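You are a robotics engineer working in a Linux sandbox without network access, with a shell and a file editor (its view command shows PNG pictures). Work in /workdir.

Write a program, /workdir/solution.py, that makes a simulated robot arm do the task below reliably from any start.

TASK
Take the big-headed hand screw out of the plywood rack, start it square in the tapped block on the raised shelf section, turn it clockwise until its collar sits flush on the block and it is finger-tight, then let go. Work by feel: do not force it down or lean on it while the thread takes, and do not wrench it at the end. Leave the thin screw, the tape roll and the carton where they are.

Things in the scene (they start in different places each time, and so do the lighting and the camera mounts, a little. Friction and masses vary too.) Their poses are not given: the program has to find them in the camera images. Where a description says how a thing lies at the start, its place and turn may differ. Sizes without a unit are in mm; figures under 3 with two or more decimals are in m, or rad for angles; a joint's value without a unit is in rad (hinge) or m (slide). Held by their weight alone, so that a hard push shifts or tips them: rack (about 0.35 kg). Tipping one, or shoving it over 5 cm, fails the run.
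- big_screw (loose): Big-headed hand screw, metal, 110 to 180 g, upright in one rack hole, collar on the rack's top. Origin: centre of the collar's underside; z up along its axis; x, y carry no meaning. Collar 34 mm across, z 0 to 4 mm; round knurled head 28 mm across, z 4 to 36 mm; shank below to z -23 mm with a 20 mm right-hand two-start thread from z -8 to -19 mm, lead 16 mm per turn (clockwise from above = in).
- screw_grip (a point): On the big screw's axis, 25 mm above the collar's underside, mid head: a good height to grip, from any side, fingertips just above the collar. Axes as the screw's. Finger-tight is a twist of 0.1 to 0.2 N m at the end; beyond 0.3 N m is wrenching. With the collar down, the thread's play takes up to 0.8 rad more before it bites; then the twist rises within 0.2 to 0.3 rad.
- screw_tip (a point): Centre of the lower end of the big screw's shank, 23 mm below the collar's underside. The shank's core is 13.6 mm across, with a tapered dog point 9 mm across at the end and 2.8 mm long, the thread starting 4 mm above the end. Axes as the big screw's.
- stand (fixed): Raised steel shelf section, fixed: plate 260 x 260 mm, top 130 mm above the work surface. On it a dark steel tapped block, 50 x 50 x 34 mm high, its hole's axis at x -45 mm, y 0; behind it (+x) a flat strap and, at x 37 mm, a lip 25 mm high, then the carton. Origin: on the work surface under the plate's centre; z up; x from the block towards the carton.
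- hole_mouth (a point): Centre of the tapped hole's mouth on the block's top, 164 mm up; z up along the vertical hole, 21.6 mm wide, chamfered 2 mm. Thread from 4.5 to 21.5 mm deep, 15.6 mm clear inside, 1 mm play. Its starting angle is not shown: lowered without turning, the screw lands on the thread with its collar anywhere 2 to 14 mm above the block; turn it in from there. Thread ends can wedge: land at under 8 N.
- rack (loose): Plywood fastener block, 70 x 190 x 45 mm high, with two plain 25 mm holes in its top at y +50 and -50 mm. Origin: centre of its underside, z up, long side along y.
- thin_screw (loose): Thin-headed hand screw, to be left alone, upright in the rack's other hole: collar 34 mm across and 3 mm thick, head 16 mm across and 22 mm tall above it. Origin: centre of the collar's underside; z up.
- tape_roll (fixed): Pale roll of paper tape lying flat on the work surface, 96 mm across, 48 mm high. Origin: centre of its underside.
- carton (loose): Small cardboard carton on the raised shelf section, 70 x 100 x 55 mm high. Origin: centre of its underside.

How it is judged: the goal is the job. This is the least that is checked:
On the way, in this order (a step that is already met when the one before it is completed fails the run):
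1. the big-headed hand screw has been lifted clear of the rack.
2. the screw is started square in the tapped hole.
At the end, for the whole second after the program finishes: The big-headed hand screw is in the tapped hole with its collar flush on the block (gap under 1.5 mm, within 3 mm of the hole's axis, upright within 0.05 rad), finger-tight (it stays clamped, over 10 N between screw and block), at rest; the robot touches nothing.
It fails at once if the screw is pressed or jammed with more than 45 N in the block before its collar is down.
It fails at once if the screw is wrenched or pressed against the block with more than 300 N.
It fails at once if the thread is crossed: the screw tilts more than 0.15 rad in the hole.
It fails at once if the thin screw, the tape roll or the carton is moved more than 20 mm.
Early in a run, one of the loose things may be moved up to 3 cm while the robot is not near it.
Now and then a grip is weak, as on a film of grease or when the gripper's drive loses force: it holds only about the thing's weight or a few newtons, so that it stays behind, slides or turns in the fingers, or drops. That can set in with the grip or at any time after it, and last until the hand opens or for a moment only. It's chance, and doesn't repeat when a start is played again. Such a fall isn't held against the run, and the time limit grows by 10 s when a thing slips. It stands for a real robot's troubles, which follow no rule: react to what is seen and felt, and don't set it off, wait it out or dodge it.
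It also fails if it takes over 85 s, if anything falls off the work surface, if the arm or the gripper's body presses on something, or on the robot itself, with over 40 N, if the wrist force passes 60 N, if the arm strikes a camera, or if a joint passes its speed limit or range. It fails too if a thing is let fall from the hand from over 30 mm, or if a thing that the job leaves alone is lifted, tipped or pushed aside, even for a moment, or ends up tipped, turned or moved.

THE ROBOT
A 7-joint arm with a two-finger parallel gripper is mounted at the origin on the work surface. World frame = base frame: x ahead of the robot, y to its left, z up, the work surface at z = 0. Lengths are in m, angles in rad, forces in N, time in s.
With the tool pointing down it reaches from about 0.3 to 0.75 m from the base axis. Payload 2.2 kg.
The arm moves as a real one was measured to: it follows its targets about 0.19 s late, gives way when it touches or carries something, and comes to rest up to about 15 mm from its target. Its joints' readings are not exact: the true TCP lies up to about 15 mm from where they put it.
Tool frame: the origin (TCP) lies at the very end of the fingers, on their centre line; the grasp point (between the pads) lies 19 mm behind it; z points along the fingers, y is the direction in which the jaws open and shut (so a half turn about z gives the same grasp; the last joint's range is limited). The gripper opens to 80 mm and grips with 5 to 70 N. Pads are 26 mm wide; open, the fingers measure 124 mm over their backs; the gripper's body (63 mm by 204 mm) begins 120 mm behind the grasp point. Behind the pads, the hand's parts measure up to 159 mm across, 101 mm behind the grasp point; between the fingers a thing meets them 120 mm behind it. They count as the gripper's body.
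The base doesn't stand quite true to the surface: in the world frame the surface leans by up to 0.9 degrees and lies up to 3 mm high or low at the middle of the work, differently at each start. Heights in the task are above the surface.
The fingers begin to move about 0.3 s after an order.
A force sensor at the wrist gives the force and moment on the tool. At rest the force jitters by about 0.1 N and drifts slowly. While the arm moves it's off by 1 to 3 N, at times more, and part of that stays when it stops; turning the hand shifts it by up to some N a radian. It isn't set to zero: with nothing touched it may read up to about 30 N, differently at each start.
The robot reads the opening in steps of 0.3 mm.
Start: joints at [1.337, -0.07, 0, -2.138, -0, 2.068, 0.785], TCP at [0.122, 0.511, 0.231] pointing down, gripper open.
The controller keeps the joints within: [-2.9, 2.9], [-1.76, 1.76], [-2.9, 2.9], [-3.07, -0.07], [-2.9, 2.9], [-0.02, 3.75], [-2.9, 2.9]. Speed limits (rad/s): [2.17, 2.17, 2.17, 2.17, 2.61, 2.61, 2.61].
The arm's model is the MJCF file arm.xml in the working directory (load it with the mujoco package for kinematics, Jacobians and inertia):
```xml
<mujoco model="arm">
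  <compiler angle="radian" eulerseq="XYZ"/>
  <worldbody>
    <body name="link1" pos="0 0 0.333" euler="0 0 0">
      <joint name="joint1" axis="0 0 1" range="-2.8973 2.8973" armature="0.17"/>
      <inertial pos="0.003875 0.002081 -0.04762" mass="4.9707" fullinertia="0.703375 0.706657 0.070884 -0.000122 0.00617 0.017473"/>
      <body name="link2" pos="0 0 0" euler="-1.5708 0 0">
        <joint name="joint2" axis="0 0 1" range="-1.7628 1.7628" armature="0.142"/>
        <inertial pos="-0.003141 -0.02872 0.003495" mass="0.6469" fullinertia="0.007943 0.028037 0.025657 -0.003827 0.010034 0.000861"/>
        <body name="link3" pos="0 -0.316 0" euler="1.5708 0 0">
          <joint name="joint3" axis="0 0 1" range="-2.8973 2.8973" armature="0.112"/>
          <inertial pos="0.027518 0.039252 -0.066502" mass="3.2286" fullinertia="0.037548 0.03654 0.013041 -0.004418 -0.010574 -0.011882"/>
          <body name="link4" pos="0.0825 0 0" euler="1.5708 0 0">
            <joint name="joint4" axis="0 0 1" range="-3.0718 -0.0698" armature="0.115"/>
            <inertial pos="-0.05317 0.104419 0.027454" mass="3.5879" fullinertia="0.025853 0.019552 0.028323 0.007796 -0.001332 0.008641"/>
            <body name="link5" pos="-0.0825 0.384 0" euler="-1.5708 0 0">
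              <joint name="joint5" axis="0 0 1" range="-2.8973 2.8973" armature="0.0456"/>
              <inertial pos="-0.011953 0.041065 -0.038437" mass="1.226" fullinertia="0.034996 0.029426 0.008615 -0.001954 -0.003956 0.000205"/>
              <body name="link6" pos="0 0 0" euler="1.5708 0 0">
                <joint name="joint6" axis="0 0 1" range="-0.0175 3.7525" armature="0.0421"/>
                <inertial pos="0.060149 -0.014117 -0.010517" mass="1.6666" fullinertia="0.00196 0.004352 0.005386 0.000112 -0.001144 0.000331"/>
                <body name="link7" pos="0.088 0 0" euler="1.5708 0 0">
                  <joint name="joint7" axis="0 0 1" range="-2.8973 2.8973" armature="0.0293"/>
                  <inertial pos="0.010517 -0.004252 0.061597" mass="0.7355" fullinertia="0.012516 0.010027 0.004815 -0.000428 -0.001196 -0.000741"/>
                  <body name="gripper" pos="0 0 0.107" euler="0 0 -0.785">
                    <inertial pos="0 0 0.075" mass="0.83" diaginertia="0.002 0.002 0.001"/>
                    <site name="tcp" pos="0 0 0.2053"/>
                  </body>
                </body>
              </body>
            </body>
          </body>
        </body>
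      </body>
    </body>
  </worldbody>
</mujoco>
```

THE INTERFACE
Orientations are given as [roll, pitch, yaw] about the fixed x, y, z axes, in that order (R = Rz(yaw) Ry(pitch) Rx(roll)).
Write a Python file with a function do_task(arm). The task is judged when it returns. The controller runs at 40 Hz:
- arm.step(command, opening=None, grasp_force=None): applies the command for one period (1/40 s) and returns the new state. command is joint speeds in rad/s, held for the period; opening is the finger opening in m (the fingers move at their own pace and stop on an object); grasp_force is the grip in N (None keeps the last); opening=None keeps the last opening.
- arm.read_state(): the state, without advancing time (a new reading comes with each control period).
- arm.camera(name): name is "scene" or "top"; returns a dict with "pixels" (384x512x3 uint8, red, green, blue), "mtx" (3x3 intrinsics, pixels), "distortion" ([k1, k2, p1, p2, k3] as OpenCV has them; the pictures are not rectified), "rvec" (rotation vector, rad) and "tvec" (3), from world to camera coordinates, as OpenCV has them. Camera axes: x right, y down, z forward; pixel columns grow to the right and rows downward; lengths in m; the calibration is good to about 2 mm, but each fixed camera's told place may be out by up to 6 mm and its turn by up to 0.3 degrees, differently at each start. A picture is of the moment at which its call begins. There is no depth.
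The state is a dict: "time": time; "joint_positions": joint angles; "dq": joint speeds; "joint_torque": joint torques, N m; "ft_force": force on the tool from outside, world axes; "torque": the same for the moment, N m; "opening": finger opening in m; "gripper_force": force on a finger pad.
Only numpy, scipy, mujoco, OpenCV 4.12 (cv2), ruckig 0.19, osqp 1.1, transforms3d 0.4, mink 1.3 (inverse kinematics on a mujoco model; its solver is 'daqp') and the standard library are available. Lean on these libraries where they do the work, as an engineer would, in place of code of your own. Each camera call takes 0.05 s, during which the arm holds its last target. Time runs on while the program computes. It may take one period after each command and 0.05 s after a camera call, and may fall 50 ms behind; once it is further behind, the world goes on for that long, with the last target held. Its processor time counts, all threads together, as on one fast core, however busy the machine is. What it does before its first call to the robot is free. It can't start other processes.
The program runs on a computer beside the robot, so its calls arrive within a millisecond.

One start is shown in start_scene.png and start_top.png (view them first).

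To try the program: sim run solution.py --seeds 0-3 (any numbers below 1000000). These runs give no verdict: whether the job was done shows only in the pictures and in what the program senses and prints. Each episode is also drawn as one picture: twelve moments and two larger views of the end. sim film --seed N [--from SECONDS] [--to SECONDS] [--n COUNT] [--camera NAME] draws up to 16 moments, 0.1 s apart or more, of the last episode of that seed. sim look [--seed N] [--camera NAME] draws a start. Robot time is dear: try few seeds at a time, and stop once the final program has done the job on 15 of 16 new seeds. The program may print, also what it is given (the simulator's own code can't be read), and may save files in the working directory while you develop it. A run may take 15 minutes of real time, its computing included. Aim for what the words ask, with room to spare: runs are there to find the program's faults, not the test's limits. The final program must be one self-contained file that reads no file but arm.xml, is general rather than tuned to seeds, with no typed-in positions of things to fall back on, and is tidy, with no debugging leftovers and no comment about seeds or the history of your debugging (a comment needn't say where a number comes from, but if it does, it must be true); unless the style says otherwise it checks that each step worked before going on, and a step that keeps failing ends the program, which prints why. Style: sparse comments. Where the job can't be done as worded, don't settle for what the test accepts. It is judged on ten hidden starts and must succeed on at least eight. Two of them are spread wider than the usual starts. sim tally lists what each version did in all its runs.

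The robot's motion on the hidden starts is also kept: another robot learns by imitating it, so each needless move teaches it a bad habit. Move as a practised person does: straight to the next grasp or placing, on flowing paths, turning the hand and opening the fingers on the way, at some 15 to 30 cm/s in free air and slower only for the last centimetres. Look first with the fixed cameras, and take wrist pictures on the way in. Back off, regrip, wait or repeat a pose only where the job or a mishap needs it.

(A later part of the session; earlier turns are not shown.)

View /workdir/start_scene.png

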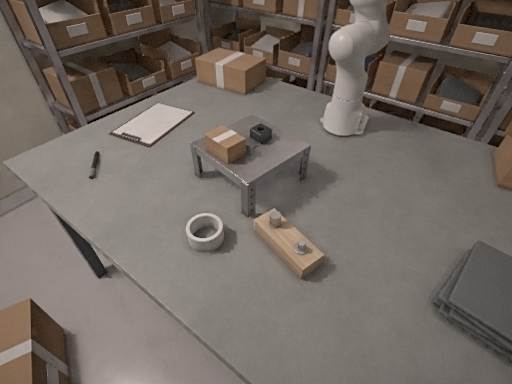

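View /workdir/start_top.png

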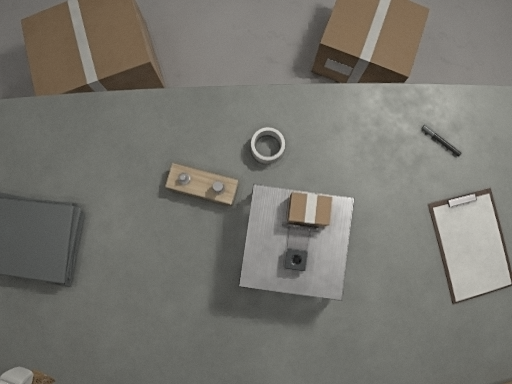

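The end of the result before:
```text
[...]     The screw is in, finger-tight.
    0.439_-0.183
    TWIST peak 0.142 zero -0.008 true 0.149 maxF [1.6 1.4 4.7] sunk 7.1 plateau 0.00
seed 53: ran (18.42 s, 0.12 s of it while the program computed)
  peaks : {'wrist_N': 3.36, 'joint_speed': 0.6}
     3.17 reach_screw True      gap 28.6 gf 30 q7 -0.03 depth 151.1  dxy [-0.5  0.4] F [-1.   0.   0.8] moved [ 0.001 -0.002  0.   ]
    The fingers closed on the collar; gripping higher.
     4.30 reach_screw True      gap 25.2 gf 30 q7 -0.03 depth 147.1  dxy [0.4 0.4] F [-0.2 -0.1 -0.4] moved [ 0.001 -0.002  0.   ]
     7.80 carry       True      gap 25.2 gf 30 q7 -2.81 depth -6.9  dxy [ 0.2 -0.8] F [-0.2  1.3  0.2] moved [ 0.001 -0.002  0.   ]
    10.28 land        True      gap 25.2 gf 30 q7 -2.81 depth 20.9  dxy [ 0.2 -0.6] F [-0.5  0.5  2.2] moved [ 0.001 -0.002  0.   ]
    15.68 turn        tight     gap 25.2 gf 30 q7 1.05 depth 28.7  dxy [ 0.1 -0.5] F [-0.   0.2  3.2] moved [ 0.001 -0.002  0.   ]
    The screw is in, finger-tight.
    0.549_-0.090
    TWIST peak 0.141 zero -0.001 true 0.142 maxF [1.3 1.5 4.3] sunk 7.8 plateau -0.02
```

```bash
cd /workdir; python replay.py 0.549_-0.090 | sed -n 2,12p; . ./inj.sh; inj 55 <<'E'
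_t=Job.turn; _o=Job.open; _once=[0]
def _t2(s):
    if not _once[0]: s.robot.grip=5.; _once[0]=1
    return _t(s)
def _o2(s,g): s.robot.grip=30.; _o(s,g)
Job.turn=_t2; Job.open=_o2
E
```

View /workdir/m.png

```text
0.2 scene reach_screw none [397.4 359.7  43.9] [551.2 -84.7 163.9] rack 0.50 [ 0.6 -2.1  0. ]
0.6 top reach_screw none [397.4 359.7  43.9] [551.2 -84.7 163.9] rack 0.63 [0.  0.3 0. ]
0.8 scene reach_screw [-0.   0.1] [397.2 359.2  44. ] [551.1 -85.1 164. ] rack 0.50 [ 0.6 -2.1  0. ]
1.1 top reach_screw none [397.2 359.2  44.1] [551.1 -85.1 164. ] rack 0.63 [0. 0. 0.]
1.4 scene reach_screw [-0.1  0.6] [397.1 358.4  44.3] [550.9 -85.8 164.2] rack 0.49 [ 0.8 -2.4  0. ]
1.8 top reach_screw [0.3 0.2] [401.7 353.   45.8] [552.6 -84.5 165. ] rack 0.57 [0. 0. 0.]
2.0 scene reach_screw [-1.2  0.3] [399.4 357.4  46.3] [551.9 -83.8 165.4] rack 0.49 [ 0.8 -2.4  0. ]
4.3 top carry [-0.3 -0.4] [398.8 357.3  45.9] [551.4 -84.  165.1] rack 0.52 [ 3.  -7.6  0. ]
4.6 scene carry none [398.8 357.3  45.9] [551.4 -84.1 165.1] rack 0.44 [ 4.  -9.5  0. ]
4.9 top carry [0. 0.] [398.8 357.3  45.9] [551.4 -84.1 165. ] rack 0.50 [ 2.4 -5.9  0. ]
5.2 scene carry [ 0.3 -0.3] [398.7 357.4  45.7] [551.4 -83.9 164.9] rack 0.54 [ 0.8 -2.4  0. ]
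seed 55: ran (30.35 s, 0.12 s of it while the program computed)
  peaks : {'wrist_N': 4.11, 'joint_speed': 0.61}
     3.55 reach_screw True      gap 25.2 gf 30 q7 -0.89 depth 142.5  dxy [ 0.3 -1. ] F [-0.4 -0.4  1.1] 
     6.65 carry       True      gap 25.2 gf 30 q7 -2.81 depth -7.0  dxy [-0.7 -0.9] F [ 0.1  0.4 -0.4] 
     8.72 land        True      gap 25.2 gf 30 q7 -2.81 depth 13.3  dxy [ 1.5 -0.1] F [-0.1  0.7  3. ] 
    16.93 turn        slipping  gap 26.8 gf 5 q7 1.37 depth 24.8  dxy [ 3.  -0.9] F [-0.5 -0.3  3.2] 
    The screw slips in the fingers; gripping again.
    18.93 regrip      None      gap 23.9 gf 30 q7 0.36 depth 20.7  dxy [3.2 0.2] F [ 0.6 -0.3 -0.3] 
    23.20 turn        slipping  gap 25.2 gf 19 q7 0.71 depth 27.3  dxy [ 3.4 -0.4] F [ 0.1 -0.3  2.9] 
    The screw slips in the fingers; gripping again.
    24.55 regrip      None      gap 24.2 gf 30 q7 0.72 depth 22.8  dxy [ 4.1 -0.5] F [-0.4 -0.9  0.3] 
    24.93 turn        tight     gap 24.2 gf 30 q7 0.74 depth 22.8  dxy [ 4.1 -0.5] F [ 0.1 -0.5  1.6] 
    The screw bit without the collar being felt to seat; easing back and turning it in again.
    26.02 unwind      None      gap 24.2 gf 30 q7 0.07 depth 22.8  dxy [3.8 0.4] F [0.7 0.9 0.5] 
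    27.70 turn        tight     gap 24.2 gf 30 q7 0.72 depth 22.9  dxy [ 4.  -0.3] F [-1.5 -1.5  3.4] 
    The screw is in, finger-tight.
    0.439_-0.183
    TWIST peak 0.142 zero 0.000 true 0.141 maxF [1.6 2.2 4.3] sunk 18.3 plateau 0.03
    WEAK 8.75 16.925 328
```

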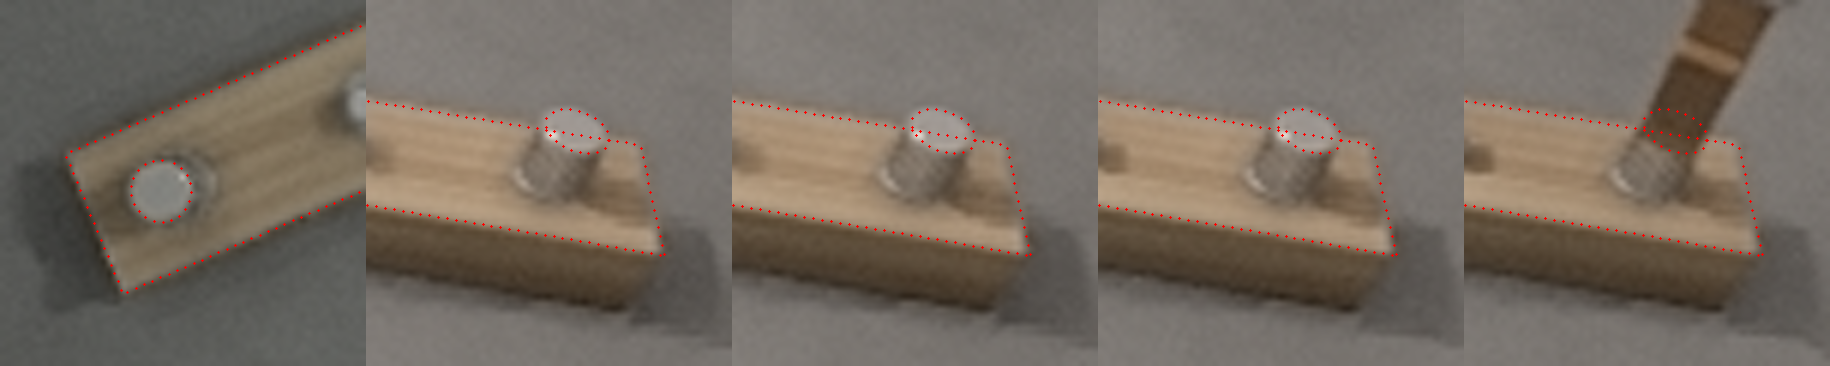

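```bash
cd /workdir && awk 'length>120' solution.py; wc -l solution.py; cat solution.py
```

```bash
cd /workdir && sim tally | tail -40
```

```text
784 solution.py
"""Take the big hand screw from its rack and turn it finger-tight into the tapped block."""
import collections
import itertools

import cv2
import mujoco
import numpy as np
import ruckig

cv2.setNumThreads(1)

DT = 1 / 40
UP = np.array([0.0, 0.0, 1.0])

RACK_SIZE = np.array([0.070, 0.190, 0.045])
RACK_TOP = RACK_SIZE * [1, 1, 0]
BLOCK_SIZE = np.array([0.050, 0.050, 0.034])
MOUTH_Z = 0.164
HEAD, COLLAR, SHANK = 0.028, 0.034, 0.023
ADVANCE = 0.016 / (2 * np.pi)

GRIP_HEIGHT = 0.009  # fingertips above the collar's underside
TRAVEL_Z = 0.245
WRIST_RANGE = 2.81
STOP_TWIST = 0.13  # the twist runs on by some 0.03 N m while the wrist stops

# The arm's servo, dry friction and mean joint reading errors, fitted to its logged motion and pictures.
JOINT_STIFFNESS = np.diag([38.0, 50, 45, 28, 45, 30, 11])
TOOL_STIFFNESS = np.diag([290.0] * 3 + [8.0] * 3)
JOINT_DAMPING = np.diag([4.6, 10.3, 4.0, 6.2, 3.0, 2.9, 1.4])
TOOL_DAMPING = np.diag([28.0] * 3 + [1.2] * 3)
JOINT_FRICTION = np.array([0.8, 1.05, 0.4, 0.9, 0.2, 0.7, 0.35])
JOINT_OFFSETS = np.array([-2.2, 5.6, 4.1, -11.2, 19.0, -4.4, 0]) * 1e-3
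WRIST_INERTIA = 0.0065
DELAY = 0.075
DRIVEN = [0, 1, 3, 4, 5]


class Failure(Exception):
    pass


def rot_z(a):
    c, s = np.cos(a), np.sin(a)
    return np.array([[c, -s, 0], [s, c, 0], [0, 0, 1.0]])


def box(size):
    """Corners of a box that hangs below the centre of its top."""
    return np.array(list(itertools.product((-0.5, 0.5), (-0.5, 0.5), (-1, 0)))) * size


def cylinder(diameter, *heights):
    a = np.arange(20) * np.pi / 10
    return np.vstack([np.c_[np.cos(a) * diameter / 2, np.sin(a) * diameter / 2, np.full(20, z)] for z in heights])


# ---------------------------------------------------------------- pictures

# Visible shapes of the robot: the dark cap on link 6, and a finger as (height, thickness) pairs.
WRIST_CAP = cylinder(0.0666, 0)[:, :2] @ [[1.01, -0.25, 0], [0, 0, 1]] + [0.088, 0.0757, 0]
FINGER = np.array([[x, k * thickness, -height - 0.005] for x in (-0.0117, 0.0117) for k in (0, 1)
                   for height, thickness in ((0, 0.003), (0.025, 0.014), (0.05, 0.0238), (0.08, 0.0334))])


class View:
    """One picture with its calibration."""

    def __init__(self, name, shot):
        self.name = name
        rgb = shot["pixels"].astype(np.float32)
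        red, blue = rgb[..., 0], rgb[..., 2]
        self.red, self.blue = np.log(red + 10), np.log(blue + 10)
        self.dark = -np.log(red + rgb[..., 1] + blue + 30)
        self.brown = (red - blue) / (red + blue + 10)
        self.K, self.dist = np.array(shot["mtx"]), np.array(shot["distortion"])
        self.rvec, self.t = np.array(shot["rvec"]), np.array(shot["tvec"])
        self.R = cv2.Rodrigues(self.rvec)[0]
        self.eye = -self.R.T @ self.t

    def project(self, points):
        return cv2.projectPoints(np.reshape(points, (-1, 3)), self.rvec, self.t, self.K, self.dist)[0][:, 0]

    def jacobian(self, point):
        return cv2.projectPoints(point[None], self.rvec, self.t, self.K, self.dist)[1][:, 3:6] @ self.R

    def slide(self, point, shift):
        """Move a point at constant height so that its image moves by shift."""
        return point + np.r_[np.linalg.solve(self.jacobian(point)[:, :2], shift), 0]

    def plan(self, field, z, res):
        """Resample a field on the level plane at height z within reach; columns run along x, rows along y."""
        origin = np.array([0.2, -0.55, z])
        H = np.c_[self.R[:, :2] * res, self.R @ origin + self.t]
        size = int(0.66 / res), int(1.1 / res)
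        maps = cv2.initUndistortRectifyMap(self.K, self.dist, np.linalg.inv(H), np.eye(3), size, cv2.CV_32FC1)
        return origin, cv2.remap(field, *maps, cv2.INTER_LINEAR, borderMode=cv2.BORDER_REPLICATE)

    def hull(self, points):
        return cv2.convexHull(self.project(points).astype(np.float32))[:, 0]

    def outline(self, parts, hidden=(), spacing=1.5):
        """Points and outward normals on the visible silhouette of convex parts."""
        hulls = [self.hull(part) for part in parts]
        covers = [self.hull(part) for part in hidden]
        points, normals = [], []
        for hull in hulls:
            edge = np.roll(hull, -1, 0) - hull
            length = np.linalg.norm(edge, axis=1)
            ends = np.cumsum(length)
            s = np.arange(spacing / 2, ends[-1], spacing)
            i = np.searchsorted(ends, s)
            along = edge[i] / length[i, None]
            p = hull[i] + along * (s - ends[i] + length[i])[:, None]
            keep = np.all((p > 6) & (p < np.array(self.dark.shape[::-1]) - 7), axis=1)
            for other in covers + [h for h in hulls if h is not hull]:
                keep &= np.array([cv2.pointPolygonTest(other, x, True) < -0.5 for x in p.tolist()], bool)
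            points.append(p[keep])
            normals.append(np.c_[along[:, 1], -along[:, 0]][keep])
        return np.vstack(points), np.vstack(normals)


def match(field, outline, reach, contrast, around=(0, 0)):
    """Score and pixel shift of the place where a field drops most across an outline."""
    points, normals = outline
    shift = np.array(around, float)
    if len(points) < 12:
        return 0.0, shift
    for step, n in ((1.0, reach), (0.3, 3), (0.1, 2)):
        shifts = shift + step * np.mgrid[-n:n + 1, -n:n + 1].reshape(2, -1).T
        inner, outer = (cv2.remap(field, (shifts[:, None] + points + side * normals).astype(np.float32), None,
                                  cv2.INTER_LINEAR, borderMode=cv2.BORDER_REPLICATE) for side in (-1, 1))
        scores = np.tanh((inner - outer) / contrast).mean(1)
        shift = shifts[scores.argmax()]
    return float(scores.max()), shift


Fit = collections.namedtuple("Fit", "score top yaw")


def fit_box(view, field, size, guess, reach, turns=(0,), hidden=()):
    """The upright box that fits best near a guess."""
    fits = []
    for yaw in guess.yaw + np.asarray(turns):
        score, shift = match(field, view.outline([box(size) @ rot_z(yaw).T + guess.top], hidden), reach, 0.45)
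        fits.append(Fit(score, view.slide(guess.top, shift), yaw))
    return max(fits, key=lambda fit: fit.score)


def rect_filter(img, size, rim, yaw, res):
    """Mean inside a turned rectangle, less the mean of the band around it, at every place."""
    n = int((np.hypot(*size[:2]) / 2 + rim) / res) + 1
    x, y = np.meshgrid(*[np.arange(-n, n + 1) * res] * 2)
    u, v = np.cos(yaw) * x + np.sin(yaw) * y, np.cos(yaw) * y - np.sin(yaw) * x
    out = np.maximum(abs(u) - size[0] / 2, abs(v) - size[1] / 2)
    inner = np.clip(0.5 - out / res, 0, 1)
    band = np.clip(0.5 - (out - rim) / res, 0, 1) - inner
    return cv2.filter2D(img, -1, (inner / inner.sum() - band / band.sum()).astype(np.float32))


def best_box(top, field, size, origin, res, yaws, scores):
    """Fit a box to the edges at the two best places of a coarse search, and keep the better."""
    maps = np.array([scores(yaw) for yaw in yaws])
    best, fits = maps.max(0), []
    for _ in range(2):
        _, score, _, at = cv2.minMaxLoc(best)
        guess = Fit(score, origin + np.r_[at, 0] * res, yaws[maps[:, at[1], at[0]].argmax()])
        fit = fit_box(top, field, size, guess, 4, np.arange(-4, 5) * 0.04)
        fits.append((score + fit.score, fit))
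        cv2.circle(best, at, int(0.06 / res), 0, -1)
    return fit_box(top, field, size, max(fits, key=lambda f: f[0])[1], 1, np.arange(-3, 4) * 0.01)


def find_rack(top, res=0.005):
    origin, brown = top.plan(top.brown, RACK_SIZE[2], res)
    wood = np.clip((brown - np.median(brown) - 0.05) / 0.08, 0, 1)
    return best_box(top, top.red, RACK_TOP, origin, res, np.arange(-12, 12) * np.pi / 24,
                    lambda yaw: rect_filter(wood, RACK_SIZE, 0.02, yaw, res))


def find_block(top, rack, res=0.004):
    """The block is the dark square on bare metal that has the carton behind it."""
    origin, dark = top.plan(top.dark, MOUTH_Z, res)
    brown = top.brown.copy()
    cv2.fillConvexPoly(brown, top.hull(box(RACK_SIZE + 0.01) @ rot_z(rack.yaw).T + rack.top).astype(np.int32), 0)
    brown = top.plan(brown, MOUTH_Z, res)[1]
    brown = (brown > np.median(brown) + 0.08).astype(np.float32)
    bare, nearby = cv2.blur(brown, (15, 15)) < 0.05, cv2.blur(brown, (31, 31))

    def scores(yaw):
        carton = cv2.warpAffine(nearby, np.c_[np.eye(2), -rot_z(yaw)[:2, 0] * 0.13 / res], nearby.shape[::-1])
        return rect_filter(dark, BLOCK_SIZE, 0.014, yaw, res) * bare * np.minimum(carton / 0.25, 1)

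    return best_box(top, top.dark, BLOCK_SIZE, origin, res, np.arange(-10, 11) * 0.15, scores)


def rank_screws(top, rack):
    """Both screws' places in the rack's frame, the one that looks big-headed first."""
    found = []
    for side in (1, -1):
        hole = rack.top + side * 0.05 * rot_z(rack.yaw)[:, 1]
        big, shift = match(top.blue, top.outline([cylinder(HEAD, 0.036) + hole], spacing=0.7), 1, 0.4)
        thin, _ = match(top.blue, top.outline([cylinder(0.016, 0.025) + hole], spacing=0.7), 1, 0.4)
        play = np.clip(top.slide(hole, shift) - hole, -0.002, 0.002)
        found.append((big - thin, rot_z(-rack.yaw) @ (hole + play - rack.top)))
    return [place for _, place in sorted(found, key=lambda f: -f[0])]


# ---------------------------------------------------------------- robot

class Glide:
    """A jerk-limited reference that can be given a new target at any time."""

    def __init__(self, position, acceleration, jerk):
        n = np.size(position)
        self.otg, self.path, self.now = ruckig.Ruckig(n), ruckig.Trajectory(n), ruckig.InputParameter(n)
        self.now.current_position = list(np.atleast_1d(position))
        self.now.max_acceleration, self.now.max_jerk = [acceleration] * n, [jerk] * n
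        self.now.synchronization = ruckig.Synchronization.Phase

    def advance(self, target, speed, dt):
        now = self.now
        now.target_position, now.max_velocity = list(np.atleast_1d(target)), [speed] * now.degrees_of_freedom
        self.otg.calculate(now, self.path)
        motion = self.path.at_time(dt)
        now.current_position, now.current_velocity, now.current_acceleration = motion
        return np.array(motion)


class TwistZero:
    """The twist reading's zero, which follows a sine of the hand's yaw (a Kalman filter)."""

    def __init__(self):
        self.x, self.P = np.zeros(3), np.diag([0.5, 0.5, 3.0]) ** 2

    def at(self, yaw):
        return self.x @ [np.cos(yaw), np.sin(yaw), 1]

    def learn(self, yaw, reading, noise):
        h = np.array([np.cos(yaw), np.sin(yaw), 1])
        self.P[2, 2] += 0.001 ** 2
        gain = self.P @ h / (h @ self.P @ h + noise ** 2)
        self.x += gain * (reading - h @ self.x)
        self.P -= np.outer(gain, h @ self.P)


class Robot:
    """Moves the hand, pointing down. A pose is x, y, z of the fingertips and the wrist angle."""

    def __init__(self, arm, model):
        self.arm, self.model, self.data = arm, model, mujoco.MjData(model)
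        self.opening, self.grip = 0.08, 30.0
        self.state = arm.read_state()
        self.sense(self.state)
        self.goal, self.sent = self.q.copy(), self.q.copy()
        self.slack = np.zeros(7)
        self.force_zero, self.force = np.array(self.state["ft_force"]), np.zeros(3)
        self.twist_zero = TwistZero()
        self.restart()

    def kinematics(self, q):
        self.data.qpos[:] = q + JOINT_OFFSETS
        mujoco.mj_fwdPosition(self.model, self.data)
        J = np.zeros((6, 7))
        mujoco.mj_jacSite(self.model, self.data, J[:3], J[3:], 0)
        return self.data.site_xpos[0].copy(), self.data.site_xmat[0].reshape(3, 3).copy(), J

    def sense(self, state):
        spin_up = (state["dq"][6] - self.state["dq"][6]) / max(state["time"] - self.state["time"], DT)
        self.state, self.time, self.gap = state, state["time"], state["opening"]
        self.q = np.array(state["joint_positions"])
        self.tcp, self.R, self.J = self.kinematics(self.q)
        self.pose = np.r_[self.tcp, self.q[6]]
        self.squeezing = state["gripper_force"] > 0.6 * self.grip
        self.yaw = np.arctan2(self.R[1, 0], self.R[0, 0])
        self.twist_reading = state["torque"][2] - WRIST_INERTIA * spin_up

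    def tare(self):
        """Take in the present readings as those of a hand that touches nothing."""
        self.force_zero += 0.05 * (self.state["ft_force"] - self.force_zero)
        self.twist_zero.learn(self.yaw, self.twist_reading, 0.04)

    def restart(self):
        """Start the free-air reference afresh from where the hand is."""
        self.glides = Glide(self.tcp[:2], 0.5, 2), Glide(self.tcp[2], 0.6, 3), Glide(self.q[6], 4, 20)
        self.trail = collections.deque([np.r_[self.time, self.pose]], 8)
        self.reference = self.pose.copy()

    def drive(self, move, error, velocity, acceleration=(0, 0, 0, 0)):
        """One period: shift the hand's target by move, with feedback on error and feed-forward of the motion."""
        J = self.kinematics(self.q + DELAY * np.array(self.state["dq"]))[2]
        inverse = np.linalg.inv(J[:5, DRIVEN])

        def joints(motion, tilt=(0, 0)):
            q = np.zeros(7)
            q[DRIVEN], q[6] = inverse @ np.r_[motion[:3], tilt], motion[3]
            return q

        error = joints(error, np.cross(UP, self.R[:, 2])[:2])
        shift = joints(move) + 3.0 * DT * error
        self.goal += shift
        self.slack = np.clip(self.slack + np.clip(shift / 0.0003, -0.5, 0.5), -1, 1)
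        torque = np.zeros(7)
        mujoco.mj_mulM(self.model, self.data, torque, joints(acceleration))
        torque += (JOINT_DAMPING + J.T @ TOOL_DAMPING @ J) @ joints(velocity) + 0.7 * JOINT_FRICTION * self.slack
        target = self.goal + 0.7 * error + np.linalg.solve(JOINT_STIFFNESS + J.T @ TOOL_STIFFNESS @ J, torque)
        target = np.clip(target, self.model.jnt_range[:, 0] + 0.03, self.model.jnt_range[:, 1] - 0.03)
        command = np.clip((target - self.sent) / DT, -1.95, 1.95)
        self.sent += command * DT
        self.sense(self.arm.step(command, opening=self.opening, grasp_force=self.grip))
        self.force += 0.35 * (self.state["ft_force"] - self.force_zero - self.force)

    def steer(self, xy, z, wrist, climb=0.25, pause=0.0):
        """One period of free motion towards a target; pause is a hold that will follow it."""
        trail = np.array(self.trail)
        until = self.time + DT + pause / 2
        dt = np.clip(until - trail[-1, 0], 0.001, 0.1)
        ahead, velocity, acceleration = np.hstack([
            glide.advance(target, speed, dt)
            for glide, target, speed in zip(self.glides, (xy, z, wrist), (0.25, climb, 1.4))])
        expected = np.array([np.interp(self.time - DELAY, trail[:, 0], column) for column in trail.T[1:]])
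        move, self.reference = ahead - self.reference, ahead
        self.trail.append(np.r_[until, ahead])
        self.drive(move, np.clip(expected - self.pose, -0.015, 0.015), velocity, acceleration)

    def feel(self, press, spin=0.0, feed=0.0, sweep=(0, 0)):
< truncated lines 328-461 >
...TOP, fit, 1, np.arange(-2, 3) * 0.02, hidden)
        changed = np.linalg.norm(fit.top - guess.top) > 0.003
        if changed and fit.score > 0.75 * first.score and np.linalg.norm(fit.top - first.top) < 0.04:
            self.rack_moved = np.r_[(fit.top - first.top)[:2], fit.yaw - first.yaw]

    def aim(self, point, at):
        """Where a point is, in the coordinates that the joint readings give."""
        return point + self.thing_rows(point, at) @ self.x - self.robot.J[:3] @ self.x[:7]

    def screw(self):
        place = rot_z(self.rack.yaw + self.rack_moved[2]) @ self.screws[0]
        return self.aim(self.rack.top + self.rack_moved * [1, 1, 0] + place, self.RACK)

    def mouth(self):
        return self.aim(self.block.top, self.BLOCK)

    def shelf_gap(self, xy):
        """Least level distance from some points to the shelf's plate; negative over it."""
        local = abs((np.atleast_2d(xy) - self.block.top[:2]) @ rot_z(self.block.yaw)[:2, :2] - [0.045, 0]) - 0.13
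        return np.min(np.linalg.norm(np.maximum(local, 0), axis=1) + np.minimum(local.max(1), 0))


# ---------------------------------------------------------------- the job

class Job:
    def __init__(self, arm, model):
        self.robot = Robot(arm, model)
        self.survey = Survey(self.robot)
        self.robot.restart()
        self.cameras, self.next_look = itertools.cycle(("scene", "top")), 0.0
        self.track = [(0.0, 0.0, 0.0)]  # angle turned, way sunk and twist, over all strokes

    def travel(self, xy, z, wrist, holding, climb=0.25):
        """One period of free motion, with a picture now and then."""
        robot = self.robot
        due = robot.time >= self.next_look
        robot.steer(xy, z, wrist, climb, 0.05 * due)
        robot.tare()
        if due:
            self.survey.look(next(self.cameras), holding)
            self.next_look = robot.time + 0.22

    def close(self, place, wrist):
        robot = self.robot
        robot.opening = 0.0
        gaps = collections.deque(maxlen=3)
        for _ in robot.within(1.5):
            robot.steer(place[:2], place[2], wrist)
            gaps.append(robot.gap)
            if len(gaps) == 3 and np.ptp(gaps) < 0.0004 and robot.squeezing:
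                break
        return self.holds_head()

    def open(self, gap):
        robot = self.robot
        robot.opening = gap
        robot.restart()
        robot.unload()
        place = robot.pose
        for _ in robot.within(1.5):
            robot.steer(place[:2], place[2], place[3])
            if robot.gap > COLLAR:
                return
        raise Failure("the fingers do not open")

    def holds_head(self):
        """The soft pads make the head read up to 3 mm small."""
        return HEAD - 0.006 < self.robot.gap <= HEAD

    def emptied(self):
        return self.robot.gap < HEAD - 0.008

    def rise(self, z):
        robot = self.robot
        place = robot.reference
        for _ in robot.within(3):
            robot.steer(place[:2], z, place[3])
            if abs(robot.tcp[2] - z) < 0.002:
                return

    def grasp_wrist(self, screw):
        """Jaws along the side camera's line of sight, where it judges worst, if the shelf leaves room."""
        sight = np.arctan2(*(screw - self.survey.eye)[1::-1])

        def cost(turn):
            ends = screw[:2] + np.outer([-0.075, 0.075], rot_z(sight + turn)[:2, 0])
            return abs(turn) + 100 * max(0, 0.04 - self.survey.shelf_gap(ends))

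        yaw = sight + min(np.linspace(-1.5, 1.5, 31), key=cost) + np.pi / 2
        wrist = np.arctan2(screw[1], screw[0]) + np.pi / 4 - yaw
        return (wrist + 2.5) % np.pi - 2.5

    def reach_screw(self, height):
        """Swoop down on the screw in the rack and close on it; False if the fingers run into something."""
        robot, survey = self.robot, self.survey
        robot.opening = 0.056
        wrist = self.grasp_wrist(survey.screw())
        for _ in robot.within(10):
            goal = survey.screw() + height * UP
            left, above = np.linalg.norm(goal[:2] - robot.reference[:2]), robot.tcp[2] - goal[2]
            room = min(0.12, survey.shelf_gap(goal[:2]))
            gap = survey.shelf_gap(np.linspace(robot.reference[:2], goal[:2], 20))
            gap -= 0.06 * max(0, abs(wrist - robot.q[6]) - 0.3) * (room < 0.12)
            z = max(goal[2] + np.interp(left, [0.006, 0.02, 0.25], [0, 0.055, 0.18]),
                    np.interp(gap, [room - 0.06, room - 0.01], [TRAVEL_Z - 0.015, goal[2]]))
            climb = 0.25 if above > 0.09 else 0.1
            if above > 0.03:
                self.travel(goal[:2], z, wrist, False, climb)
            else:
                robot.steer(goal[:2], z, wrist, climb)
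            if above < 0.05 and robot.force[2] > 8:
                return False
            if above < 0.015 and np.linalg.norm((goal - robot.tcp)[:2]) < 0.004 and abs(wrist - robot.q[6]) < 0.2:
                self.close(goal, wrist)
                return True
        raise Failure("the hand does not get to the screw")

    def pick(self):
        robot, survey = self.robot, self.survey
        height = GRIP_HEIGHT
        for _ in range(4):
            reached = self.reach_screw(height)
            if reached and self.holds_head():
                return
            if reached and robot.gap > HEAD:
                print("The fingers closed on the collar; gripping higher.")
                height += 0.004
                self.open(0.056)
                continue
            if reached and robot.gap > 0.008:
                print("This head is the thin one; taking the other screw.")
                survey.screws.reverse()
            self.open(0.056)
            self.rise(survey.screw()[2] + 0.12)
        raise Failure("cannot get hold of the big screw")

    def carry(self):
        """Lift the screw out and bring its tip just over the hole; False if it leaves the fingers."""
        robot, survey = self.robot, self.survey
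        start = robot.reference
        clear = np.interp(survey.shelf_gap(start[:2]), [0.05, 0.2], [0.17, 0.11])
        for _ in robot.within(12):
            if self.emptied():
                return False
            goal = survey.mouth() + (GRIP_HEIGHT + SHANK) * UP
            left, above = np.linalg.norm(goal[:2] - robot.tcp[:2]), robot.tcp[2] - goal[2]
            if robot.tcp[2] < clear and left > 0.05:
                wrist = start[3] if robot.tcp[2] < start[2] + 0.02 else -WRIST_RANGE
                self.travel(start[:2], TRAVEL_Z, wrist, True)
                continue
            lined_up = left < 0.004 and robot.q[6] < 0.1 - WRIST_RANGE
            z = goal[2] + 0.004 if lined_up else np.interp(left, [0.004, 0.07], [goal[2] + 0.015, TRAVEL_Z])
            self.travel(goal[:2], z, -WRIST_RANGE, True, 0.25 if left > 0.1 else 0.06)
            if lined_up and above < 0.009 or left < 0.02 and robot.force[2] > 5:
                return True
        raise Failure("the hand does not get to the block")

    def depth(self):
        """How far the screw's tip is inside the hole, unless the screw has slid in the fingers."""
        return self.survey.mouth()[2] + GRIP_HEIGHT + SHANK - self.robot.tcp[2]

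    def land(self):
        """Lower the screw until it rests on something; False if it slides in the fingers instead."""
        robot = self.robot
        heights = collections.deque(maxlen=10)
        for _ in robot.within(8):
            press = 3.5 if robot.squeezing else 2.0
            robot.feel(press)
            heights.append(robot.tcp[2])
            if self.emptied():
                return False
            if len(heights) == 10 and heights[0] - heights[-1] < 0.0004 and robot.force[2] > 0.55 * press:
                return True
            if self.depth() > SHANK + 0.008:
                return False
        raise Failure("the screw does not come to rest on the block")

    def search(self):
        """Slide the tip in a spiral: 'dropped' into the hole, 'confined' in it already, or 'flat'."""
        robot = self.robot
        start, angle, reach = robot.tcp, 0.0, 0.0
        for _ in robot.within(12):
            radius = 0.003 + 0.0006 * angle
            angle += min(2.0, 0.012 / radius) * DT
            want = start[:2] + radius * rot_z(angle)[:2, 0]
            robot.feel(2.5, sweep=np.clip(4 * (want - robot.tcp[:2]), -0.012, 0.012))
            reach = max(reach, np.linalg.norm((robot.tcp - start)[:2]))
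            if robot.tcp[2] < start[2] - 0.0025:
                return "dropped"
            if angle > 2 * np.pi and reach < 0.003:
                return "confined"
        return "flat"

    def lately(self, angle):
        """Way sunk and highest twist over the last angle of turning; sunk is infinite if it has not turned so far."""
        track = np.array(self.track)
        last = track[track[:, 0] >= track[-1, 0] - angle]
        return (last[-1, 1] - last[0, 1] if len(last) < len(track) else np.inf), last[:, 2].max()

    def started(self):
        return self.track[-1][1] > 0.0012

    def spin_limit(self):
        """Brisk while the screw runs in, slow once the collar may be down, creeping as it bites."""
        limit = np.interp(self.lately(0.6)[1], [0.03, 0.07, 0.11], [1.1, 0.2, 0.08])
        if self.started() or self.depth() > SHANK - 0.006:
            limit = min(limit, np.interp(self.lately(0.25)[0], [0.0001, 0.0004], [0.55, 1.1]),
                        np.interp(self.lately(0.45)[0], [0.0003, 0.0007], [0.27, 1.1]))
        return min(limit, 4 * (WRIST_RANGE + 0.04 - self.robot.q[6]))

    def turn(self):
        """One clockwise stroke, ending 'tight', 'wound up', 'stalled' or 'slipping'."""
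        robot = self.robot
        spin, twist, recent = 0.0, 0.0, collections.deque()
        start, loaded = robot.q[6], 0.0
        for _ in robot.within(20):
            spin = min(spin + 2 * DT, self.spin_limit())
            before = robot.pose
            robot.feel(3.0 if robot.squeezing else 1.0, spin, ADVANCE * spin)
            step = robot.pose - before
            twist += 0.5 * (robot.twist_reading - robot.twist_zero.at(robot.yaw) - twist)
            self.track.append((self.track[-1][0] + step[3], self.track[-1][1] - step[2], twist))
            sunk, peak = self.lately(0.3)[0], self.lately(0.6)[1]
            # The zero learns only from readings a little way back, so that it cannot swallow the bite.
            recent.append((robot.q[6], robot.yaw, robot.twist_reading))
            while recent[0][0] < robot.q[6] - 0.35:
                _, yaw, reading = recent.popleft()
                if peak < 0.04 and sunk > 0.0003:
                    robot.twist_zero.learn(yaw, reading, 0.02)
            loaded = loaded + step[3] if peak > 0.07 else 0.0
            if twist > STOP_TWIST:
                return "tight"
            # A weak grip is kept until the thread has taken and will hold the screw upright.
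            weak = not robot.squeezing and self.track[-1][0] > np.pi or self.depth() > SHANK + 0.008
            if weak or self.emptied() or loaded > 0.35:
                return "slipping"
            if robot.q[6] > WRIST_RANGE + (0.03 if peak > 0.05 else -0.02):
                return "wound up"
            patience = 1.3 if self.started() else 2.0
            if robot.q[6] > start + patience and self.lately(patience)[0] < 0.0007:
                break
        return "stalled"

    def unwind(self):
        """Turn back a little, without pressing, to free a thread that binds."""
        robot = self.robot
        back = max(robot.q[6] - 0.7, -WRIST_RANGE)
        for _ in robot.within(3):
            spin = max(-0.7, 4 * (back - robot.q[6]))
            robot.feel(1.0, spin, ADVANCE * spin)
            if robot.q[6] < back + 0.03:
                break
        self.track = [(0.0, self.track[-1][1], 0.0)]

    def regrip(self, z, back):
        """Let go of the screw in the hole, wind the wrist back and grip again with the fingertips at z."""
        robot = self.robot
        self.open(0.044 if back > 0 else 0.038)
        place, wrist = np.r_[robot.reference[:2], z], max(robot.q[6] - back, -WRIST_RANGE)
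        for _ in robot.within(5):
            robot.steer(place[:2], z, wrist, 0.05)
            robot.tare()
            if robot.q[6] < wrist + 0.2 and abs(robot.tcp[2] - z) < 0.003:
                break
        if not self.close(place, wrist):
            raise Failure("the screw is not in the hole where it was left")

    def screw_in(self):
        robot = self.robot
        outcome = None if self.land() else "slipping"
        for _ in range(8):
            outcome = outcome or self.turn()
            mouth = self.survey.mouth()[2]
            lowest, highest = mouth + GRIP_HEIGHT, mouth + GRIP_HEIGHT + 0.011
            if outcome == "tight":
                # The collar is down if the screw ran in and then stopped sinking well before it bit.
                if self.started() and self.lately(0.45)[0] < 0.0006:
                    return
                print("The screw bit without the collar being felt to seat; easing back and turning it in again.")
                self.unwind()
            elif outcome == "wound up":
                biting = self.lately(0.2)[1] > 0.06
                ahead = 0.8 if biting else max(0, robot.tcp[2] - lowest) / ADVANCE + 1.6
                self.regrip(np.clip(robot.tcp[2], lowest, highest), ahead)
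            elif outcome == "stalled" and not self.started() and self.depth() < 0.007 and self.search() != "confined":
                print("The screw was not in the hole; feeling for it.")
                self.land()
                self.track = [(0.0, 0.0, 0.0)]
            else:
                print("The screw slips in the fingers; gripping again.")
                z = np.clip(robot.tcp[2] + 0.004, lowest, highest)
                self.regrip(z, max(0, robot.q[6] + (z - lowest) / ADVANCE + 1.6 - WRIST_RANGE))
            outcome = None
        raise Failure("the screw does not come up tight with its collar down")

    def let_go(self):
        self.open(0.056)
        self.rise(self.robot.tcp[2] + 0.055)

    def fetch(self):
        robot, survey = self.robot, self.survey
        for _ in range(4):
            self.pick()
            if self.carry():
                return
            print("The screw slipped out of the fingers.")
            if np.linalg.norm((robot.tcp - survey.mouth())[:2]) < 0.006:
                return
            if np.linalg.norm((robot.tcp - survey.screw())[:2]) > 0.03:
                raise Failure("the screw fell on the way")
        raise Failure("the screw keeps slipping out of the fingers")

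    def run(self):
        self.fetch()
        self.screw_in()
        self.let_go()


def do_task(arm):
    model = mujoco.MjModel.from_xml_path("arm.xml")
    try:
        Job(arm, model).run()
        print("The screw is in, finger-tight.")
    except Failure as reason:
        print("Stopped:", reason)
```

```text
versions 1-4: 37 runs
version 5, dbg.py: 4 runs, on seeds 0-3; peak wrist force 5 N, highest fall 0 mm, largest shift of a thing to be left alone 0 mm
version 6, dbg.py: 12 runs, on seeds 4-15; peak wrist force 7 N, highest fall 0 mm, largest shift of a thing to be left alone 1 mm
version 7, dbg.py: 16 runs, on seeds 15-30; peak wrist force 6 N, highest fall 0 mm, largest shift of a thing to be left alone 0 mm
version 8, dbg.py: 16 runs, on seeds 31-46; peak wrist force 7 N, highest fall 0 mm, largest shift of a thing to be left alone 0 mm
version 9, inj.py: 1 runs, on seeds 50; peak wrist force 3 N, highest fall 0 mm, largest shift of a thing to be left alone 0 mm
version 10, inj.py: 1 runs, on seeds 51; peak wrist force 4 N, highest fall 0 mm, largest shift of a thing to be left alone 0 mm
version 11, inj.py: 1 runs, on seeds 52; peak wrist force 5 N, highest fall 0 mm, largest shift of a thing to be left alone 0 mm
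version 12, inj.py: 1 runs, on seeds 53; peak wrist force 4 N, highest fall 0 mm, largest shift of a thing to be left alone 0 mm
version 13, inj.py: 1 runs, on seeds 54; peak wrist force 3 N, highest fall 4 mm, largest shift of a thing to be left alone 0 mm
version 14, inj.py: 1 runs, on seeds 55; peak wrist force 3 N, highest fall 0 mm, largest shift of a thing to be left alone 0 mm
version 15, inj.py: 1 runs, on seeds 53; peak wrist force 3 N, highest fall 0 mm, largest shift of a thing to be left alone 0 mm
version 16, inj.py: 1 runs, on seeds 55; peak wrist force 4 N, highest fall 0 mm, largest shift of a thing to be left alone 0 mm
The program as it stands hasn't run.
```

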